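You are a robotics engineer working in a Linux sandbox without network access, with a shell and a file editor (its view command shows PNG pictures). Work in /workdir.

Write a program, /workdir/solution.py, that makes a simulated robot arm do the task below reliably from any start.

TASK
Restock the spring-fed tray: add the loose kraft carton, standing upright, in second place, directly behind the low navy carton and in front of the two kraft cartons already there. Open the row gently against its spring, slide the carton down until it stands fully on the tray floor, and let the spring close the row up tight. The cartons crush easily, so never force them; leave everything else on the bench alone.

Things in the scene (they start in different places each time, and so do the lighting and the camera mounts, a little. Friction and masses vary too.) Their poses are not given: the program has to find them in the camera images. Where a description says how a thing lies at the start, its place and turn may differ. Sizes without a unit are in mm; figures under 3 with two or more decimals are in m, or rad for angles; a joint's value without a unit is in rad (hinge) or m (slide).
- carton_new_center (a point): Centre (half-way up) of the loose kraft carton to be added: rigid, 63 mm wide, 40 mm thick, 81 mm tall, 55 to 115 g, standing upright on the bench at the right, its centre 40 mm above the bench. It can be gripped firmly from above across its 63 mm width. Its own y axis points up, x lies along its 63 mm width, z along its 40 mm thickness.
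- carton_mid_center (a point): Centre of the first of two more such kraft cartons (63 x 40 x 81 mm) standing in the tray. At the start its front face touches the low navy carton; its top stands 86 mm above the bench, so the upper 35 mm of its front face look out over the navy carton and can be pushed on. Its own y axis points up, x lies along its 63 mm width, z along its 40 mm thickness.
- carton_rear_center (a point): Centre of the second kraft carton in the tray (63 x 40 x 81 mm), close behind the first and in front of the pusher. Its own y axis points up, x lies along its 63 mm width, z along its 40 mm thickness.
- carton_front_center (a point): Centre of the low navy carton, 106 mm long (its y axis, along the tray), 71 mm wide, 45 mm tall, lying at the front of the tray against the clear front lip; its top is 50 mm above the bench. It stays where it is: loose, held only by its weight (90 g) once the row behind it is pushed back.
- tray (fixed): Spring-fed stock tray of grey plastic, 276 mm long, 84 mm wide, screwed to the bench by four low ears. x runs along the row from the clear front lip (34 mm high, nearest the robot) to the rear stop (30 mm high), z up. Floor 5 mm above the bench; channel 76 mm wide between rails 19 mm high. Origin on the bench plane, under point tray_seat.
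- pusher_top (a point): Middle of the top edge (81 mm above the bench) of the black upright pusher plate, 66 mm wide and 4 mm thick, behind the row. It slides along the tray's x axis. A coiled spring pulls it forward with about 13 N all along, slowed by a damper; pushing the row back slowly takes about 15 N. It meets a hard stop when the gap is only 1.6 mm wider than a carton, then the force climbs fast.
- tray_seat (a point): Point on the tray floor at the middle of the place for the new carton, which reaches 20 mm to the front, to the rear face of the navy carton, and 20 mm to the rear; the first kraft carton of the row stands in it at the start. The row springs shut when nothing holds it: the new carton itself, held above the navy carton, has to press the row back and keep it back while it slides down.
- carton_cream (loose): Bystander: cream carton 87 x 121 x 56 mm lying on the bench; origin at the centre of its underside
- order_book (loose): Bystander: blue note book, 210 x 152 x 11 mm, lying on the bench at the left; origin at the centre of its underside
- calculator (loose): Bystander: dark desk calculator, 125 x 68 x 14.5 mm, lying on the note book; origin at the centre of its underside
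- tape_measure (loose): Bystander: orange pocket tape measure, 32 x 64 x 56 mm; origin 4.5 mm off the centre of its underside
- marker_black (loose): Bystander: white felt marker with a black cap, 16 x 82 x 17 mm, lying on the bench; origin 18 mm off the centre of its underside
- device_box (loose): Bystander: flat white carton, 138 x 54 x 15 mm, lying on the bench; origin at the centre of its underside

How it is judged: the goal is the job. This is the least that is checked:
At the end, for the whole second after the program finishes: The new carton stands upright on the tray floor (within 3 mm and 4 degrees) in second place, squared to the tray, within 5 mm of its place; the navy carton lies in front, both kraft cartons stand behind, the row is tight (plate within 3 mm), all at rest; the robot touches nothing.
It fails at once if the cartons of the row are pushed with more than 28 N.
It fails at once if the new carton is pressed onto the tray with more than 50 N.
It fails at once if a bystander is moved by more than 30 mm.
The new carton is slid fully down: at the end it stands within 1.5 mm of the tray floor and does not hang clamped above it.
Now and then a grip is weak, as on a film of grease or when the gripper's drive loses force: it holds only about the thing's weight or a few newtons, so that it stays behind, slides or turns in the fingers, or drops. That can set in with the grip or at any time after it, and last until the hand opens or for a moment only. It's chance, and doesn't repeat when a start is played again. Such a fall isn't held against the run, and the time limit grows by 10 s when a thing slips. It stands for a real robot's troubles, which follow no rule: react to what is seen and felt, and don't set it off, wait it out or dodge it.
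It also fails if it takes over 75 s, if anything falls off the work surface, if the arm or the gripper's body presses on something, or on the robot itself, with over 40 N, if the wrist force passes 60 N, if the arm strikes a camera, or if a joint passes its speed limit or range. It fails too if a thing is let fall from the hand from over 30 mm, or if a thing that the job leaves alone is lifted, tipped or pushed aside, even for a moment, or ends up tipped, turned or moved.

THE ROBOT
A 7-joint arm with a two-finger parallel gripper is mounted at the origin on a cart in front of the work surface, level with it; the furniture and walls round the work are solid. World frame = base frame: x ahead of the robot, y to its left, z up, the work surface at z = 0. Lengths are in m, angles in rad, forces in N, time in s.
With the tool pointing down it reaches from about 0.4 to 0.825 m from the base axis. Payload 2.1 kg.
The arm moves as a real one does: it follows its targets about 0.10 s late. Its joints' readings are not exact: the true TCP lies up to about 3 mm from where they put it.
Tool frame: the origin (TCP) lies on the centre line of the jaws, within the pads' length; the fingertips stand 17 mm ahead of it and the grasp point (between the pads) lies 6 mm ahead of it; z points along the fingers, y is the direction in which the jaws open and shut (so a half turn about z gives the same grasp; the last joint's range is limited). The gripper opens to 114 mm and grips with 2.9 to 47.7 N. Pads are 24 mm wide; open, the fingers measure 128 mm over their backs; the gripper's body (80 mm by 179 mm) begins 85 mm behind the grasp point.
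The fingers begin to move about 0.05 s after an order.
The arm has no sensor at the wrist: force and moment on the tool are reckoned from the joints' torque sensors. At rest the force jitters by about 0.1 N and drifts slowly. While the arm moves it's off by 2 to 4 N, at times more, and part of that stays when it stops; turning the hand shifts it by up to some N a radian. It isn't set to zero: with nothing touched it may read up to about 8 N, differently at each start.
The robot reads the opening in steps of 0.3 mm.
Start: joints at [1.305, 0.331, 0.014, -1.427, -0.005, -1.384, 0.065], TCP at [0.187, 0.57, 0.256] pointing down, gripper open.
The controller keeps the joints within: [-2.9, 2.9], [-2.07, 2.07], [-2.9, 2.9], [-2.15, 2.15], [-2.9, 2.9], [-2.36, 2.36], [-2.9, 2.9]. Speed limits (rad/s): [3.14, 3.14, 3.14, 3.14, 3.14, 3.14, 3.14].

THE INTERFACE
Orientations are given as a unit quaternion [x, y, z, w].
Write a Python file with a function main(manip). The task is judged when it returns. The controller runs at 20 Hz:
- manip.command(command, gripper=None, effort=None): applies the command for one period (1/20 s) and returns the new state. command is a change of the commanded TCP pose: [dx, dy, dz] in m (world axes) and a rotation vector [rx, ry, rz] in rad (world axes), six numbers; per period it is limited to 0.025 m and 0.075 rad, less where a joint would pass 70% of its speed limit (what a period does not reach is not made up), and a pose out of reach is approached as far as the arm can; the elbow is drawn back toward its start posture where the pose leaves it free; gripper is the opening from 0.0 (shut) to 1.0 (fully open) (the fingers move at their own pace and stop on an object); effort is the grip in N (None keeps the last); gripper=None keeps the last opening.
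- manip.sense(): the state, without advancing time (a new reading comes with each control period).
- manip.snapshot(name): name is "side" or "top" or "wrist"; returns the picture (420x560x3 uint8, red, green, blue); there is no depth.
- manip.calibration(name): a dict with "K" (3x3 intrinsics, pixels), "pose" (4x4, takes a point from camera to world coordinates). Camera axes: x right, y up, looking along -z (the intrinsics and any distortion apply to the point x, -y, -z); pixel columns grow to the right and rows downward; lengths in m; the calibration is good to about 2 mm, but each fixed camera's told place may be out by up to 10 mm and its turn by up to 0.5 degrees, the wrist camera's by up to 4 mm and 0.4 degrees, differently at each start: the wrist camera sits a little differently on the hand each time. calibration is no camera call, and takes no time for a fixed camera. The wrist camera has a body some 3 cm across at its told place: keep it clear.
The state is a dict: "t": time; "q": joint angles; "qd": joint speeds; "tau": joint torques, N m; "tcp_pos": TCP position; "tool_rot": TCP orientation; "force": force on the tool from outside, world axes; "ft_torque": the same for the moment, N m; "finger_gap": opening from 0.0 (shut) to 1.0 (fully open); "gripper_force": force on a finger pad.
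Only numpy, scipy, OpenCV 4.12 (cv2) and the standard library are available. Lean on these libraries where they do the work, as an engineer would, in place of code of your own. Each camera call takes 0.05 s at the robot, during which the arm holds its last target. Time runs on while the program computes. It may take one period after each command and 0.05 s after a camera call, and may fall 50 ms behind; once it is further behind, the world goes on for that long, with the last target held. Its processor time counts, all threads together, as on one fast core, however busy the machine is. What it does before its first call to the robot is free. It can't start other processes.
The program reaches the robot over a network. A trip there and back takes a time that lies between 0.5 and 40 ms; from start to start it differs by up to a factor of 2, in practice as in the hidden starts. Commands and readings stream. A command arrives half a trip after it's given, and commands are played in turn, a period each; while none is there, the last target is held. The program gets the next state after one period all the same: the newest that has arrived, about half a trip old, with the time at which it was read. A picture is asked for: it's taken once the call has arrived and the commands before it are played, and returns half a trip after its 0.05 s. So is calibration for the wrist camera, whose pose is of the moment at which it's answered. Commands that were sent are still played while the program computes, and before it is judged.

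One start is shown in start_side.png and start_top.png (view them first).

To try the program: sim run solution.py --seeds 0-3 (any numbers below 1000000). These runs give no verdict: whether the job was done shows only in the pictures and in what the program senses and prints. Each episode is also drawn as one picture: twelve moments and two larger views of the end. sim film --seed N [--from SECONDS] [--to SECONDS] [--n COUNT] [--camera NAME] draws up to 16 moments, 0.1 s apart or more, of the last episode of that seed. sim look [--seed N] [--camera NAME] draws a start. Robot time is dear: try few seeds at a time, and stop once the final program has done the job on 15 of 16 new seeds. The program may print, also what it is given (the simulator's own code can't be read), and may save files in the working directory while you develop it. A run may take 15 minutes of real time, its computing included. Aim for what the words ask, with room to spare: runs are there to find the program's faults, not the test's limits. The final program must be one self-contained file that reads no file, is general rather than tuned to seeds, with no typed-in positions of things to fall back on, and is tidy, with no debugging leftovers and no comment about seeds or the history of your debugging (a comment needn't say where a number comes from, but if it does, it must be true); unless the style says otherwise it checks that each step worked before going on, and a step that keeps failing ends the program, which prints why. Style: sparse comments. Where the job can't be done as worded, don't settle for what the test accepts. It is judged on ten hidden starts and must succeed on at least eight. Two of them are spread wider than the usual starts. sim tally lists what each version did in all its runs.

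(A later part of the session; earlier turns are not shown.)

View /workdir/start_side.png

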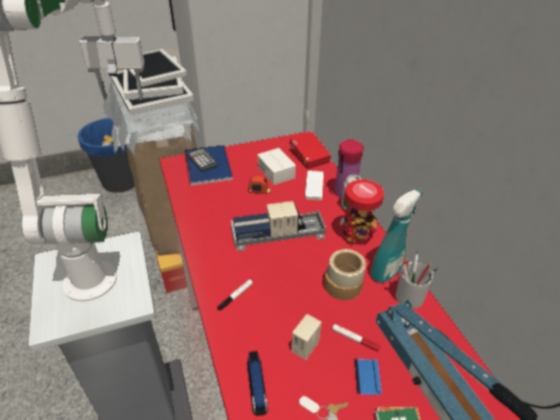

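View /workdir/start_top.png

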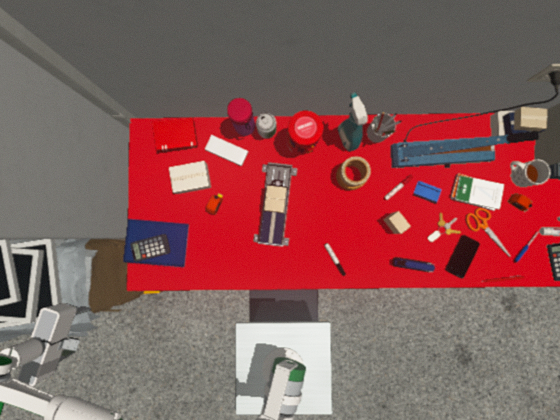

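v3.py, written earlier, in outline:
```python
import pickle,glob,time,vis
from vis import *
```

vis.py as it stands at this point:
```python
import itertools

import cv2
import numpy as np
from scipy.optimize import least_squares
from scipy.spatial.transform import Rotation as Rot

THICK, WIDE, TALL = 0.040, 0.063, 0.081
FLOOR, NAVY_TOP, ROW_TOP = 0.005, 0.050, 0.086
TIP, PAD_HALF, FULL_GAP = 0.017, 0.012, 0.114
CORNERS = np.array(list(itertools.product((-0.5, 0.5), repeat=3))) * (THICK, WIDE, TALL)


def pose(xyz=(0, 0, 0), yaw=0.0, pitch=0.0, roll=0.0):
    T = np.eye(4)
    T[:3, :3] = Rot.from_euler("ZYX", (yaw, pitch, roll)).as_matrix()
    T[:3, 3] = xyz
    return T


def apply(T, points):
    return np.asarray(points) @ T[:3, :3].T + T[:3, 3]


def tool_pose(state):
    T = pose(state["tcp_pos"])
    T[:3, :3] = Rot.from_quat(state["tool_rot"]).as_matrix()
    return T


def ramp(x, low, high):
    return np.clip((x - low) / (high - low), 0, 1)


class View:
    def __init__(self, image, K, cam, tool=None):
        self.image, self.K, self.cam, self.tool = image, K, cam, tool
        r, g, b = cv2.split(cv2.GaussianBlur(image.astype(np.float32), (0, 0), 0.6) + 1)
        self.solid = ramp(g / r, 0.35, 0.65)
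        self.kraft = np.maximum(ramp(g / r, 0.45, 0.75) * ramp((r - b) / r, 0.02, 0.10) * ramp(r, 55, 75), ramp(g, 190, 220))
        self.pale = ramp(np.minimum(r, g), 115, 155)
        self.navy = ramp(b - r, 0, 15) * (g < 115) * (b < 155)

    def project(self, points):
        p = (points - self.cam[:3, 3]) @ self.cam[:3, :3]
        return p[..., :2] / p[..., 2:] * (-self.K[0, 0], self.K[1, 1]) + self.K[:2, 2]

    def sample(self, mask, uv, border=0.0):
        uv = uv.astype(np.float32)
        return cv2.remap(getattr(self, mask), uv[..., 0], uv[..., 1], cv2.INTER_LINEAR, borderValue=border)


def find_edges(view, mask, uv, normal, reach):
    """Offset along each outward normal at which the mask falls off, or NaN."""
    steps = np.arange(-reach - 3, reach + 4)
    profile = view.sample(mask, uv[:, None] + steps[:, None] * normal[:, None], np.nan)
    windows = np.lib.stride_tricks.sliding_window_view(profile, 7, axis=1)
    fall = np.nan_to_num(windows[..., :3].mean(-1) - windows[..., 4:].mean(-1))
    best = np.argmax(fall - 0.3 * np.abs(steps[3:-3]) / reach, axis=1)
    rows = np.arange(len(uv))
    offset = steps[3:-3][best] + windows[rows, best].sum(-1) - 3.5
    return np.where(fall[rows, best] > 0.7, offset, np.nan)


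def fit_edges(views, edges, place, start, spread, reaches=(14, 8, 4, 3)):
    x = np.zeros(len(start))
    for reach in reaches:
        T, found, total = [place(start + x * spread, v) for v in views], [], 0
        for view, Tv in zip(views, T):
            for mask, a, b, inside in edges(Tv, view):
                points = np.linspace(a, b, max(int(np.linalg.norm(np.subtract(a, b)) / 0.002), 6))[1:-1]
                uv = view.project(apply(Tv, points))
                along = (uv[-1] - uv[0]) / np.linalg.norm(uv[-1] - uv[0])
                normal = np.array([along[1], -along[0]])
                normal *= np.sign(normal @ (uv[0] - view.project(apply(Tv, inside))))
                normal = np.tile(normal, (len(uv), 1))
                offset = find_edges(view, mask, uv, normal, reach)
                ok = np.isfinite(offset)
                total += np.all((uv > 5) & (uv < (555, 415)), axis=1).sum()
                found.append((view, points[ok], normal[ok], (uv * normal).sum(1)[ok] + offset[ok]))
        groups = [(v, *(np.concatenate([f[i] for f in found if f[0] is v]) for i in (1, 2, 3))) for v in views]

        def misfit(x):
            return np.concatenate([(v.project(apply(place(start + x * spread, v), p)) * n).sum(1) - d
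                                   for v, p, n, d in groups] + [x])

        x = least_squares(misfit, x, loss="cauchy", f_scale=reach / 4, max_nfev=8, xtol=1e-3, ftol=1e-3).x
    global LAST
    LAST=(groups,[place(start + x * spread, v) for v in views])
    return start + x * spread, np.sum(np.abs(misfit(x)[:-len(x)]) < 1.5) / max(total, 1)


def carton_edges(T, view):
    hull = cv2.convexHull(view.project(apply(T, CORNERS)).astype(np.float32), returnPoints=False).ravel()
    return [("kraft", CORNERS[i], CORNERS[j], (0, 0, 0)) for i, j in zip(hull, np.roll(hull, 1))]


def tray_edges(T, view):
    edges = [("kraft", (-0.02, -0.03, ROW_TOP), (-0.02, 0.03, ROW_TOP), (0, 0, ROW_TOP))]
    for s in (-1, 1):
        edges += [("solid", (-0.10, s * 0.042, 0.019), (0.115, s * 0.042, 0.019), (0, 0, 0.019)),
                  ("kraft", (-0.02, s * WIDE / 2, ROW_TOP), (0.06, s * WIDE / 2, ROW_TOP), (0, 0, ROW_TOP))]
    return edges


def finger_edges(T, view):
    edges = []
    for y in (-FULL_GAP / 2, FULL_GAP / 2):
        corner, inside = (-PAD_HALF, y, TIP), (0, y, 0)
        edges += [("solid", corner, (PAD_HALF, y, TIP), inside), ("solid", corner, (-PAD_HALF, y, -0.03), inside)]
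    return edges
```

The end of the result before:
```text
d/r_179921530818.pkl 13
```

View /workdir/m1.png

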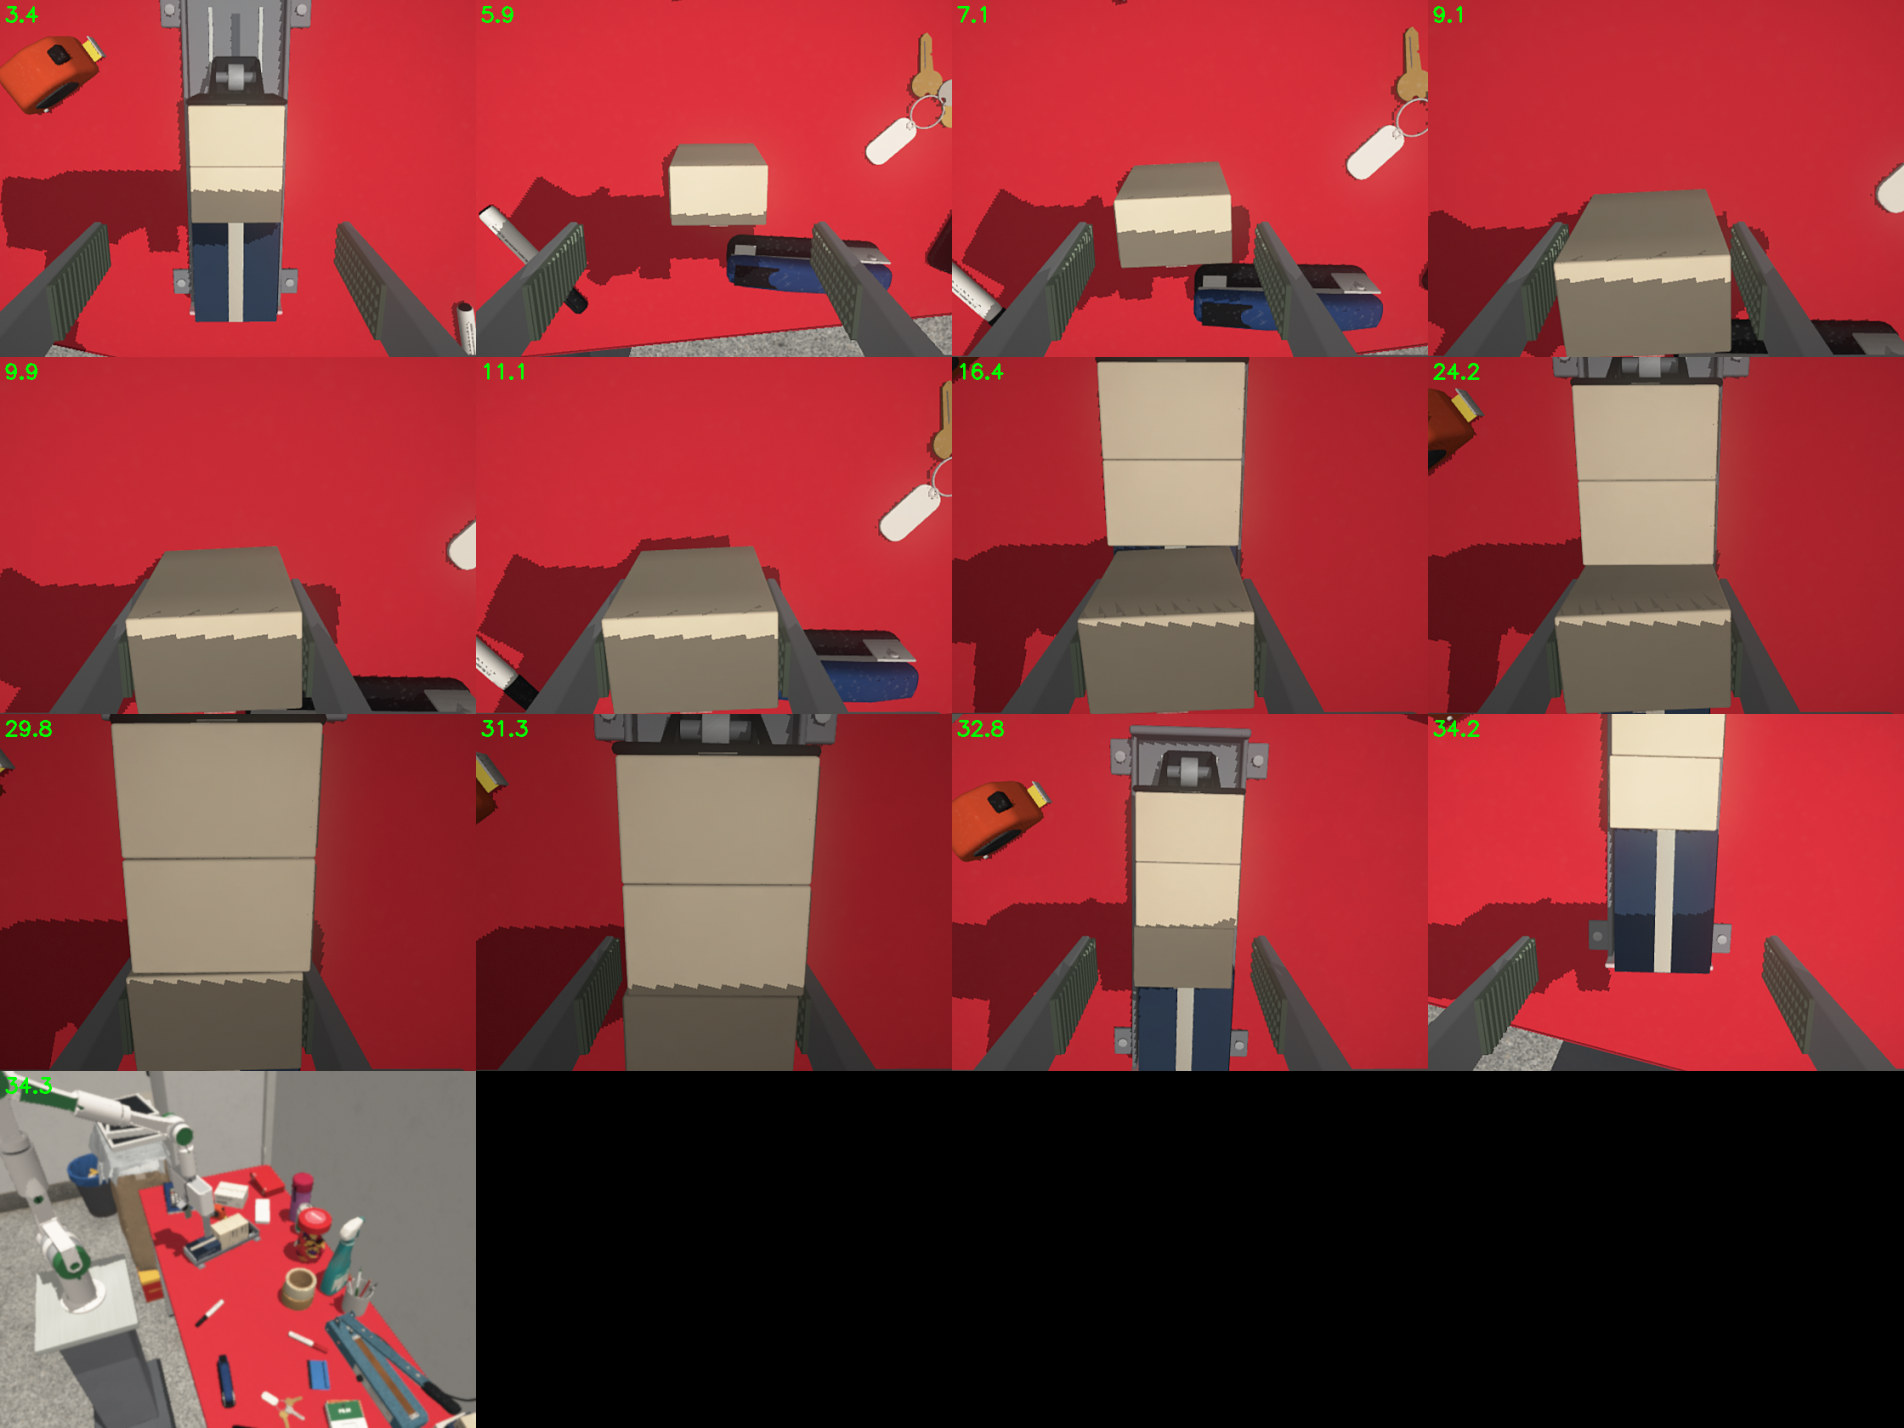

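```bash
cd /workdir; cat > v4.py <<'E'
import pickle,glob,time,vis
from vis import *
from v3 import draw
log,shots,cal=pickle.load(open(sorted(glob.glob('d/r_*'))[0],'rb'))
c,s0=cal['wrist']; eye=np.linalg.inv(tool_pose(s0))@c['pose']; eye[:3,3]-=[-0.002,-0.0024,-0.0033]
W=[View(im,c['K'],tool_pose(s)@eye,tool_pose(s)) for n,im,s in shots if n=='wrist']
v=W[1]
for r in ((30,),(30,14),(30,14,8),(30,14,8,4,3)):
    print(fit_edges([v],carton_edges,lambda p,v:pose((p[0],p[1],TALL/2),p[2]),np.array([.43,-.37,-.105]),np.array([.02,.02,.1]),r))
a=draw()[0]
g=lambda m:cv2.cvtColor(np.uint8(m*255),cv2.COLOR_GRAY2BGR)
cv2.imwrite('m1.png',np.vstack([cv2.resize(np.hstack([a[140:300,180:400],g(v.kraft)[140:300,180:400]]),(1680,610)),np.hstack([g(W[i].kraft) for i in (4,6,7)]),np.hstack([g(W[i].kraft) for i in (8,10,11)])]))
print(v.image[165:200:3,290]); print(W[7].image[230:420:12,280]); print(W[7].image[360,130:165:3]); print(W[8].image[370,130:175:3])
for c,g_,e,s in log:
    if 30.6<s['t']<30.95: print(s['t'],s['qd'],s['q'])
print(np.degrees(Rot.from_rotvec([0,0,0]).as_rotvec()))
E
python3 v4.py
```

View /workdir/m1.png

```text
(array([ 0.4302, -0.3721, -0.0971]), np.float64(0.7941176470588235))
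(array([ 0.4302, -0.3721, -0.1084]), np.float64(0.8176470588235294))
(array([ 0.4301, -0.372 , -0.1119]), np.float64(0.8176470588235294))
(array([ 0.4296, -0.372 , -0.1587]), np.float64(0.7176470588235294))
[[221  62  69]
 [195  80  78]
 [136 116 100]
 [141 121 104]
 [142 123 105]
 [143 124 106]
 [142 124 106]
 [143 125 107]
 [146 130 110]
 [152 133 114]
 [219 196 166]
 [241 228 200]]
[[194 176 150]
 [193 176 149]
 [ 94  85  73]
 [ 91  83  71]
 [ 91  84  71]
 [ 97  88  75]
 [189 172 145]
 [101  92  78]
 [109  99  84]
 [108  98  84]
 [107  98  83]
 [107  97  82]
 [107  98  82]
 [106  97  82]
 [105  95  81]
 [105  95  80]]
[[ 56  57  56]
 [ 56  57  56]
 [ 57  57  57]
 [ 57  57  57]
 [ 59  65  54]
 [ 60  65  56]
 [ 55  60  51]
 [ 53  59  49]
 [ 55  59  50]
 [108  99  83]
 [109 101  85]
 [108  99  84]]
[[47 47 47]
 [48 48 47]
 [46 46 46]
 [46 46 46]
 [47 51 43]
 [49 54 45]
 [38 42 36]
 [50 55 47]
 [29 33 28]
 [91 83 70]
 [90 82 69]
 [90 82 69]
 [90 83 70]
 [90 82 70]
 [89 82 69]]
30.625 [ 0.0002 -0.0077 -0.0003 -0.0106 -0.      0.0173 -0.0007] [ 0.3026  0.3421 -0.0787 -1.9414  0.0358 -0.8498 -0.0762]
30.675 [-0.0003 -0.0085 -0.0002 -0.0111  0.0014  0.0171 -0.0008] [ 0.3026  0.3417 -0.0787 -1.9419  0.0358 -0.849  -0.0762]
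30.725 [-0.0003 -0.0065 -0.0004 -0.0103  0.0013  0.0159 -0.0003] [ 0.3026  0.3413 -0.0787 -1.9425  0.0358 -0.8481 -0.0762]
30.775 [ 0.0037 -0.0048  0.1068 -0.0729 -0.1117  0.0042 -0.557 ] [ 0.3019  0.3434 -0.0755 -1.9412  0.0334 -0.8234 -0.083 ]
30.825 [-0.0319 -0.0075  0.1706 -0.0092 -0.1089 -0.0374  0.0323] [ 0.3055  0.3428 -0.075  -1.9426  0.0341 -0.8237 -0.0825]
30.875 [ 0.0061 -0.0035  0.0044  0.0046  0.0738 -0.0023  0.0456] [ 0.3061  0.3426 -0.0721 -1.9426  0.0352 -0.8246 -0.0818]
30.925 [ 0.0087 -0.0011  0.0093  0.0007 -0.004  -0.0054  0.0052] [ 0.3063  0.3427 -0.0717 -1.9425  0.0364 -0.8246 -0.0816]
[0. 0. 0.]
```

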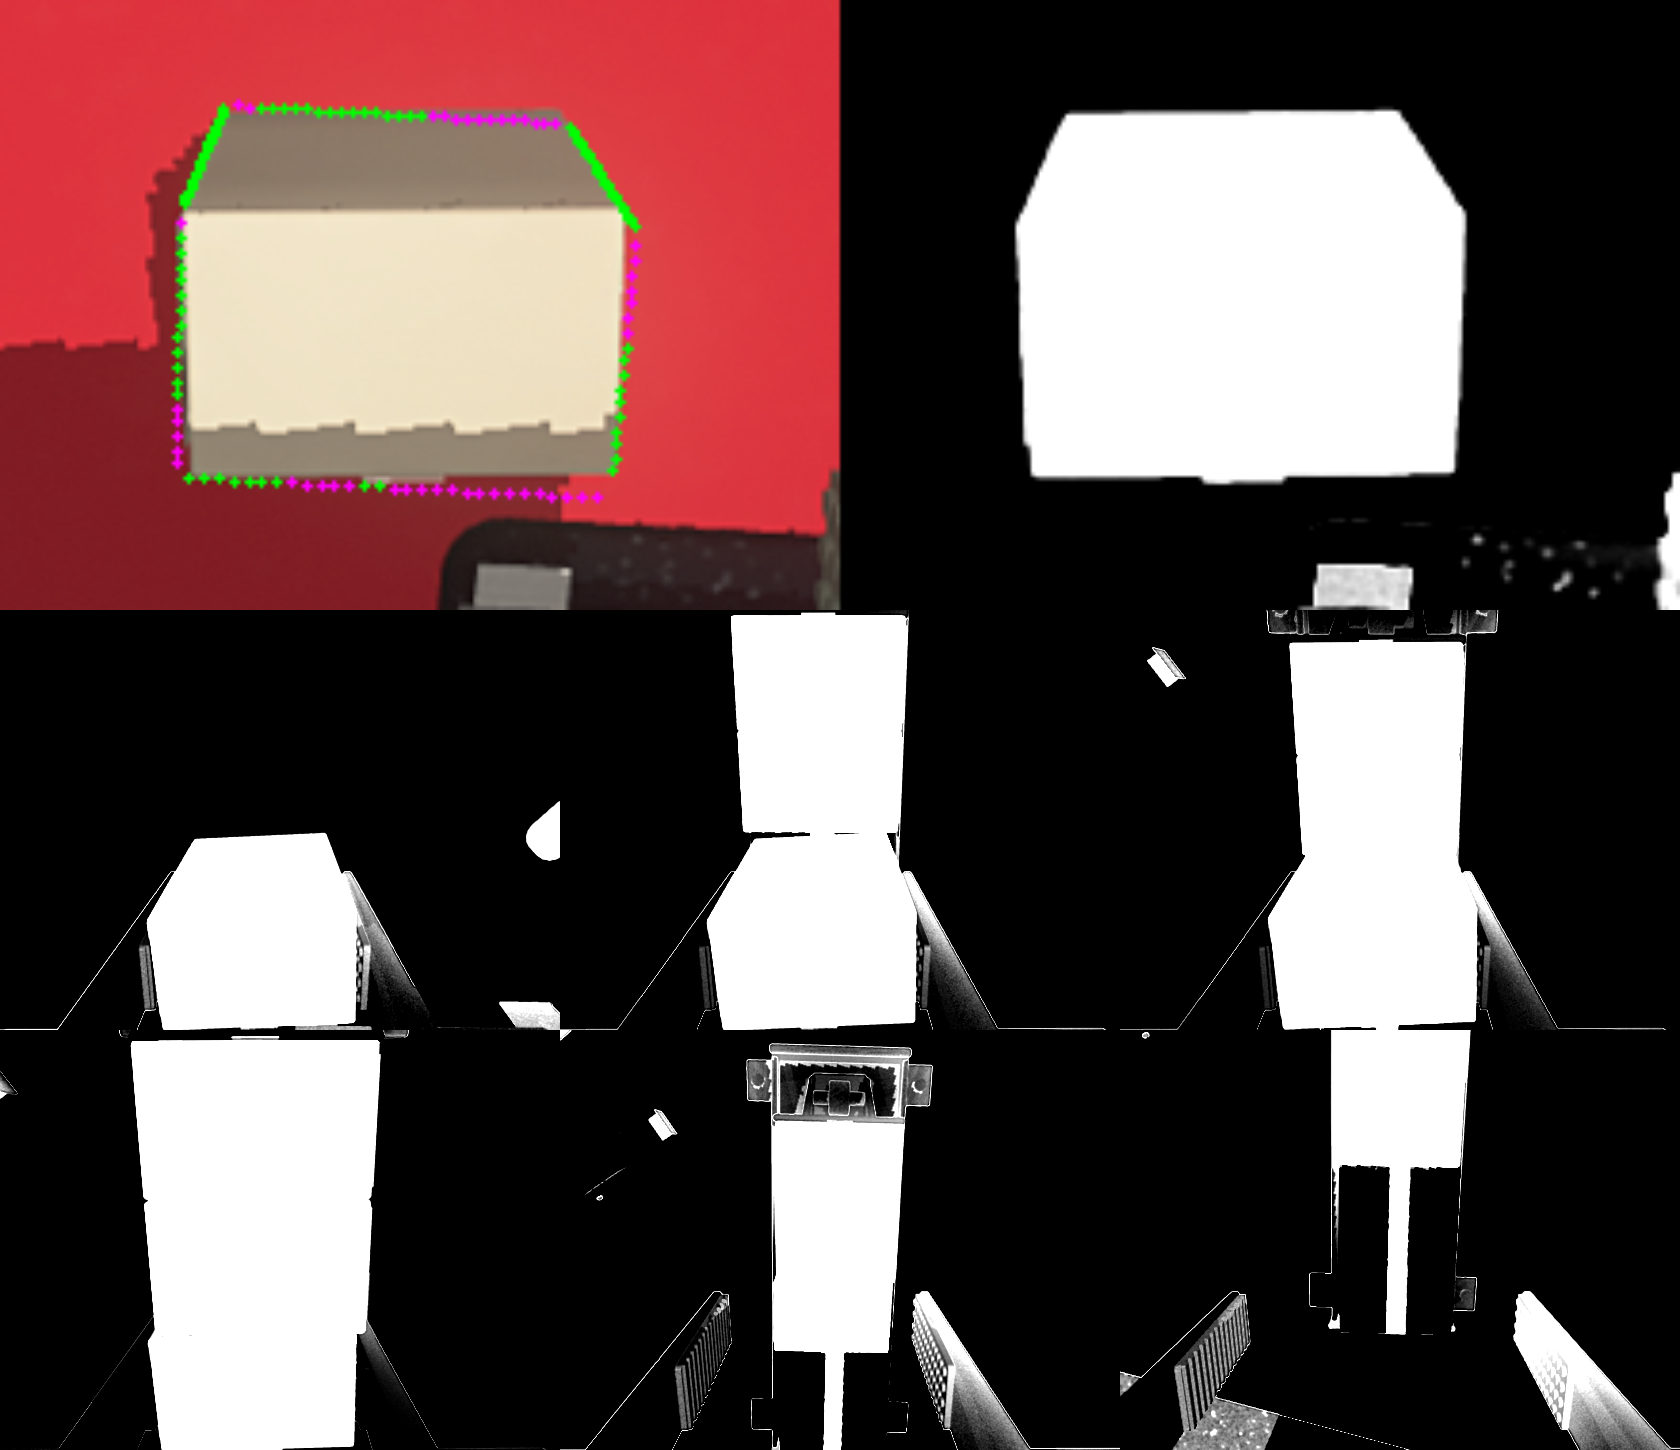

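```bash
cd /workdir; python3 - <<'E'
s=open('vis.py').read()
a=s.index('class View'); b=s.index('def carton_edges')
s=s[:a]+'''def solid(rgb):
    return ramp(rgb[..., 1] / rgb[..., 0], 0.35, 0.65)


def kraft(rgb):
    r, g, b = np.moveaxis(rgb, -1, 0)
    tan = ramp(g / r, 0.45, 0.7) * ramp(g / r, 1.08, 1.02) * ramp((g - b) / g, 0.03, 0.08) * ramp(r, 40, 55)
    return np.maximum(tan, ramp(g, 190, 220))


class View:
    def __init__(self, image, K, cam, tool=None):
        self.image, self.K, self.cam, self.tool = image, K, cam, tool
        self.rgb = cv2.GaussianBlur(image.astype(np.float32) + 1, (3, 3), 0.6)

    def project(self, points):
        p = (points - self.cam[:3, 3]) @ self.cam[:3, :3]
        return p[..., :2] / p[..., 2:] * (-self.K[0, 0], self.K[1, 1]) + self.K[:2, 2]

    def sample(self, uv):
        return cv2.remap(self.rgb, uv.astype(np.float32), None, cv2.INTER_LINEAR, borderMode=cv2.BORDER_REPLICATE)


def find_edge(view, mask, uv, normal, reach):
    """Offset along the outward normal at which the mask falls off, or NaN."""
    steps = np.arange(-reach - 3, reach + 4)
    rgb = view.sample(uv[:, None] + steps[:, None] * normal)
    windows = np.lib.stride_tricks.sliding_window_view(mask(rgb), 7, axis=1)
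    fall = windows @ np.array([0.3, 0.4, 0.3, 0, -0.3, -0.4, -0.3])
    best = np.argmax(fall - 0.2 * np.abs(steps[3:-3]) / reach, axis=1)
    rows = np.arange(len(uv))
    colours = rgb[rows[:, None], best[:, None] + np.arange(7)]
    colours -= colours[:, -1:]
    share = (colours * colours[:, :1]).sum(-1) / ((colours[:, :1] ** 2).sum(-1) + 1)
    return np.where(fall[rows, best] > 0.6, steps[best + 3] + np.clip(share, 0, 1).sum(-1) - 3.5, np.nan)


def fit_edges(views, edges, place, start, spread, reaches=(14, 8, 4, 3)):
    x = np.zeros(len(start))
    for reach in reaches:
        groups, total = [], 0
        for view in views:
          T=place(start + x * spread, view); found=[]
          for mask, a, b, inside in edges(T, view):
                ua, ub, ui = view.project(apply(T, [a, b, inside]))
                length = np.linalg.norm(ub - ua)
                points = np.linspace(a, b, int(length / 3) + 2)[1:-1]
                uv = view.project(apply(T, points))
                seen = np.all((uv > 4) & (uv < (555, 415)), axis=1)
                if not seen.any(): continue
                points, uv = points[seen], uv[seen]
                normal = (ub - ua)[::-1] * (1, -1) / length
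                normal *= np.sign(normal @ (ua - ui))
                offset = find_edge(view, mask, uv, normal, reach)
                ok = np.isfinite(offset)
                total += len(uv)
                found.append((points[ok], np.tile(normal, (ok.sum(), 1)), (uv @ normal + offset)[ok]))
          groups.append((view,*map(np.concatenate,zip(*found))))

        def misfit(x):
            return np.concatenate([(v.project(apply(place(start + x * spread, v), p)) * n).sum(1) - d
                                   for v, p, n, d in groups] + [x])

        x = least_squares(misfit, x, loss="cauchy", f_scale=reach / 3, max_nfev=8, xtol=1e-3, ftol=1e-3).x
    global LAST
    LAST=(groups,[place(start + x * spread, v) for v in views])
    return start + x * spread, np.sum(np.abs(misfit(x)[:-len(x)]) < 1.5) / max(total, 1)


'''+s[b:].replace('"kraft"','kraft').replace('"solid"','solid')
open('vis.py','w').write(s)
E
cat > v5.py <<'E'
import pickle,glob,time,vis
from vis import *
from v3 import draw
pl=lambda p,v:v.tool@pose(p)
S=lambda p:np.diag([p[0],p[1],p[2],1])
for k,f in enumerate(sorted(glob.glob('d/p1*'))):
    V,row,car,log=pickle.load(open(f,'rb'))
    W=[View(im,c['K'],c['pose'].copy(),tool_pose(s)) for n,im,c,s in V[2:]]
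    sh,q=fit_edges(W[:3],finger_edges,pl,np.zeros(3),np.full(3,.004));print(sh,q)
    for v in W: v.cam[:3,3]-=v.tool[:3,:3]@sh
    for v in W[:3]: print('tray',fit_edges([v],tray_edges,lambda p,v:pose(p[:3],p[3]),np.array([row[1],row[2],0,row[3]]),np.array([.02,.02,.005,.1]),(30,14,8,4,3)))
    for v in W[3:]: print('car',fit_edges([v],carton_edges,lambda p,v:pose(p[:3],p[3]),np.array([car[1],car[2],TALL/2,car[3]]),np.array([.02,.02,.005,.1]),(30,14,8,4,3)))
    print('dims',fit_edges(W[3:],carton_edges,lambda p,v:pose(p[:3],p[3])@S(p[4:]),np.array([car[1],car[2],TALL/2,car[3],1,1,1]),np.array([.02,.02,.005,.1,.03,.03,.001]),(30,14,8,4,3)))
log,shots,cal=pickle.load(open(sorted(glob.glob('d/r_*'))[0],'rb'))
c,s0=cal['wrist']; eye=np.linalg.inv(tool_pose(s0))@c['pose']
W=[View(im,c['K'],tool_pose(s)@eye,tool_pose(s)) for n,im,s in shots if n=='wrist']
sh,q=fit_edges(W[:1],finger_edges,pl,np.zeros(3),np.full(3,.004));print(sh,q)
for v in W: v.cam[:3,3]-=v.tool[:3,:3]@sh
print('tray',fit_edges([W[0]],tray_edges,lambda p,v:pose(p[:3],p[3]),np.array([.49,.08,0,.28]),np.array([.02,.02,.005,.1]),(30,14,8,4,3)))
for v in W[1:5]: print('car',fit_edges([v],carton_edges,lambda p,v:pose(p[:3],p[3]),np.array([.43,-.372,TALL/2,-.105]),np.array([.02,.02,.005,.1]),(14,8,4,3)))
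print('dims',fit_edges(W[1:4],carton_edges,lambda p,v:pose(p[:3],p[3])@S(p[4:]),np.array([.43,-.372,TALL/2,-.105,1,1,1]),np.array([.02,.02,.005,.1,.03,.03,.001]),(14,8,4,3)))
ims=[]
for v in W[4:9]:
    t=time.time();print('hand',fit_edges([v],carton_edges,lambda p,v:v.tool@np.diag([1,-1,-1,1])@pose(p[:3],p[3],p[4]),np.array([0,0,0,.04,0]),np.array([.003,.002,.003,.02,.05])),time.time()-t); ims+=draw()
g=lambda m:cv2.cvtColor(np.uint8(m*255),cv2.COLOR_GRAY2BGR)
cv2.imwrite('m1.png',np.vstack([np.hstack(ims[1:4]),np.hstack([g(kraft(W[i].rgb)) for i in (5,6,7)]),np.hstack([g(kraft(W[i].rgb)) for i in (8,10,11)])]))
E
python3 v5.py
```

View /workdir/m1.png

```text
[0.0002 0.0003 0.001 ] 0.9357429718875502
tray (array([ 0.4995,  0.0446, -0.0038, -0.2393]), np.float64(0.9659863945578231))
tray (array([ 0.4981,  0.0446, -0.0049, -0.2391]), np.float64(0.9770773638968482))
tray (array([ 0.4988,  0.0443, -0.0051, -0.2403]), np.float64(0.9792899408284024))
car (array([ 0.5672, -0.176 ,  0.0345, -1.1603]), np.float64(0.9903846153846154))
car (array([ 0.5666, -0.1758,  0.0352, -1.1606]), np.float64(1.0))
car (array([ 0.567 , -0.1759,  0.0326, -1.1627]), np.float64(0.9772727272727273))
dims (array([ 0.567 , -0.1768,  0.0386, -1.1616,  0.9829,  0.9796,  1.0001]), np.float64(0.9516129032258065))
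[ 0.0023  0.0011 -0.0002] 0.9558232931726908
tray (array([ 0.4943,  0.1634, -0.0028, -0.1229]), np.float64(0.9395973154362416))
tray (array([ 0.4932,  0.1632, -0.0034, -0.1227]), np.float64(0.9226361031518625))
tray (array([ 0.4933,  0.1629, -0.0046, -0.1223]), np.float64(0.9737609329446064))
car (array([ 0.4421, -0.4045,  0.0351,  0.6538]), np.float64(1.0))
car (array([ 0.4412, -0.4045,  0.0352,  0.6493]), np.float64(1.0))
car (array([ 0.4419, -0.404 ,  0.0339,  0.6505]), np.float64(0.9699248120300752))
dims (array([ 0.4425, -0.4036,  0.04  ,  0.6503,  0.9774,  0.9759,  1.0001]), np.float64(0.9865951742627346))
[-0.0022 -0.0025 -0.0028] 0.9294117647058824
tray (array([ 0.491 ,  0.0797, -0.0036,  0.2777]), np.float64(0.9213836477987422))
car (array([ 0.4294, -0.3723,  0.0352, -0.0977]), np.float64(0.9465648854961832))
car (array([ 0.4285, -0.3715,  0.0354, -0.0978]), np.float64(0.9490445859872612))
car (array([ 0.4287, -0.3718,  0.0362, -0.0984]), np.float64(0.9635416666666666))
car (array([ 0.4286, -0.3716,  0.0359, -0.1044]), np.float64(0.9447236180904522))
dims (array([ 0.4302, -0.3722,  0.0392, -0.0979,  0.9808,  0.9768,  0.9997]), np.float64(0.9632829373650108))
hand (array([-0.0018,  0.0007, -0.0046,  0.0462, -0.0051]), np.float64(0.9381443298969072)) 0.01422882080078125
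hand (array([-0.0018,  0.0006, -0.0045,  0.046 , -0.0051]), np.float64(0.9384615384615385)) 0.014582395553588867
hand (array([-0.0017,  0.0006, -0.0043,  0.0444, -0.0017]), np.float64(0.8031088082901554)) 0.014642715454101562
hand (array([-0.0015,  0.0003, -0.0043,  0.0414,  0.0113]), np.float64(0.6157894736842106)) 0.01620340347290039
hand (array([ 0.0013,  0.0007, -0.0042,  0.0279,  0.0094]), np.float64(0.27615062761506276)) 0.015888452529907227
```

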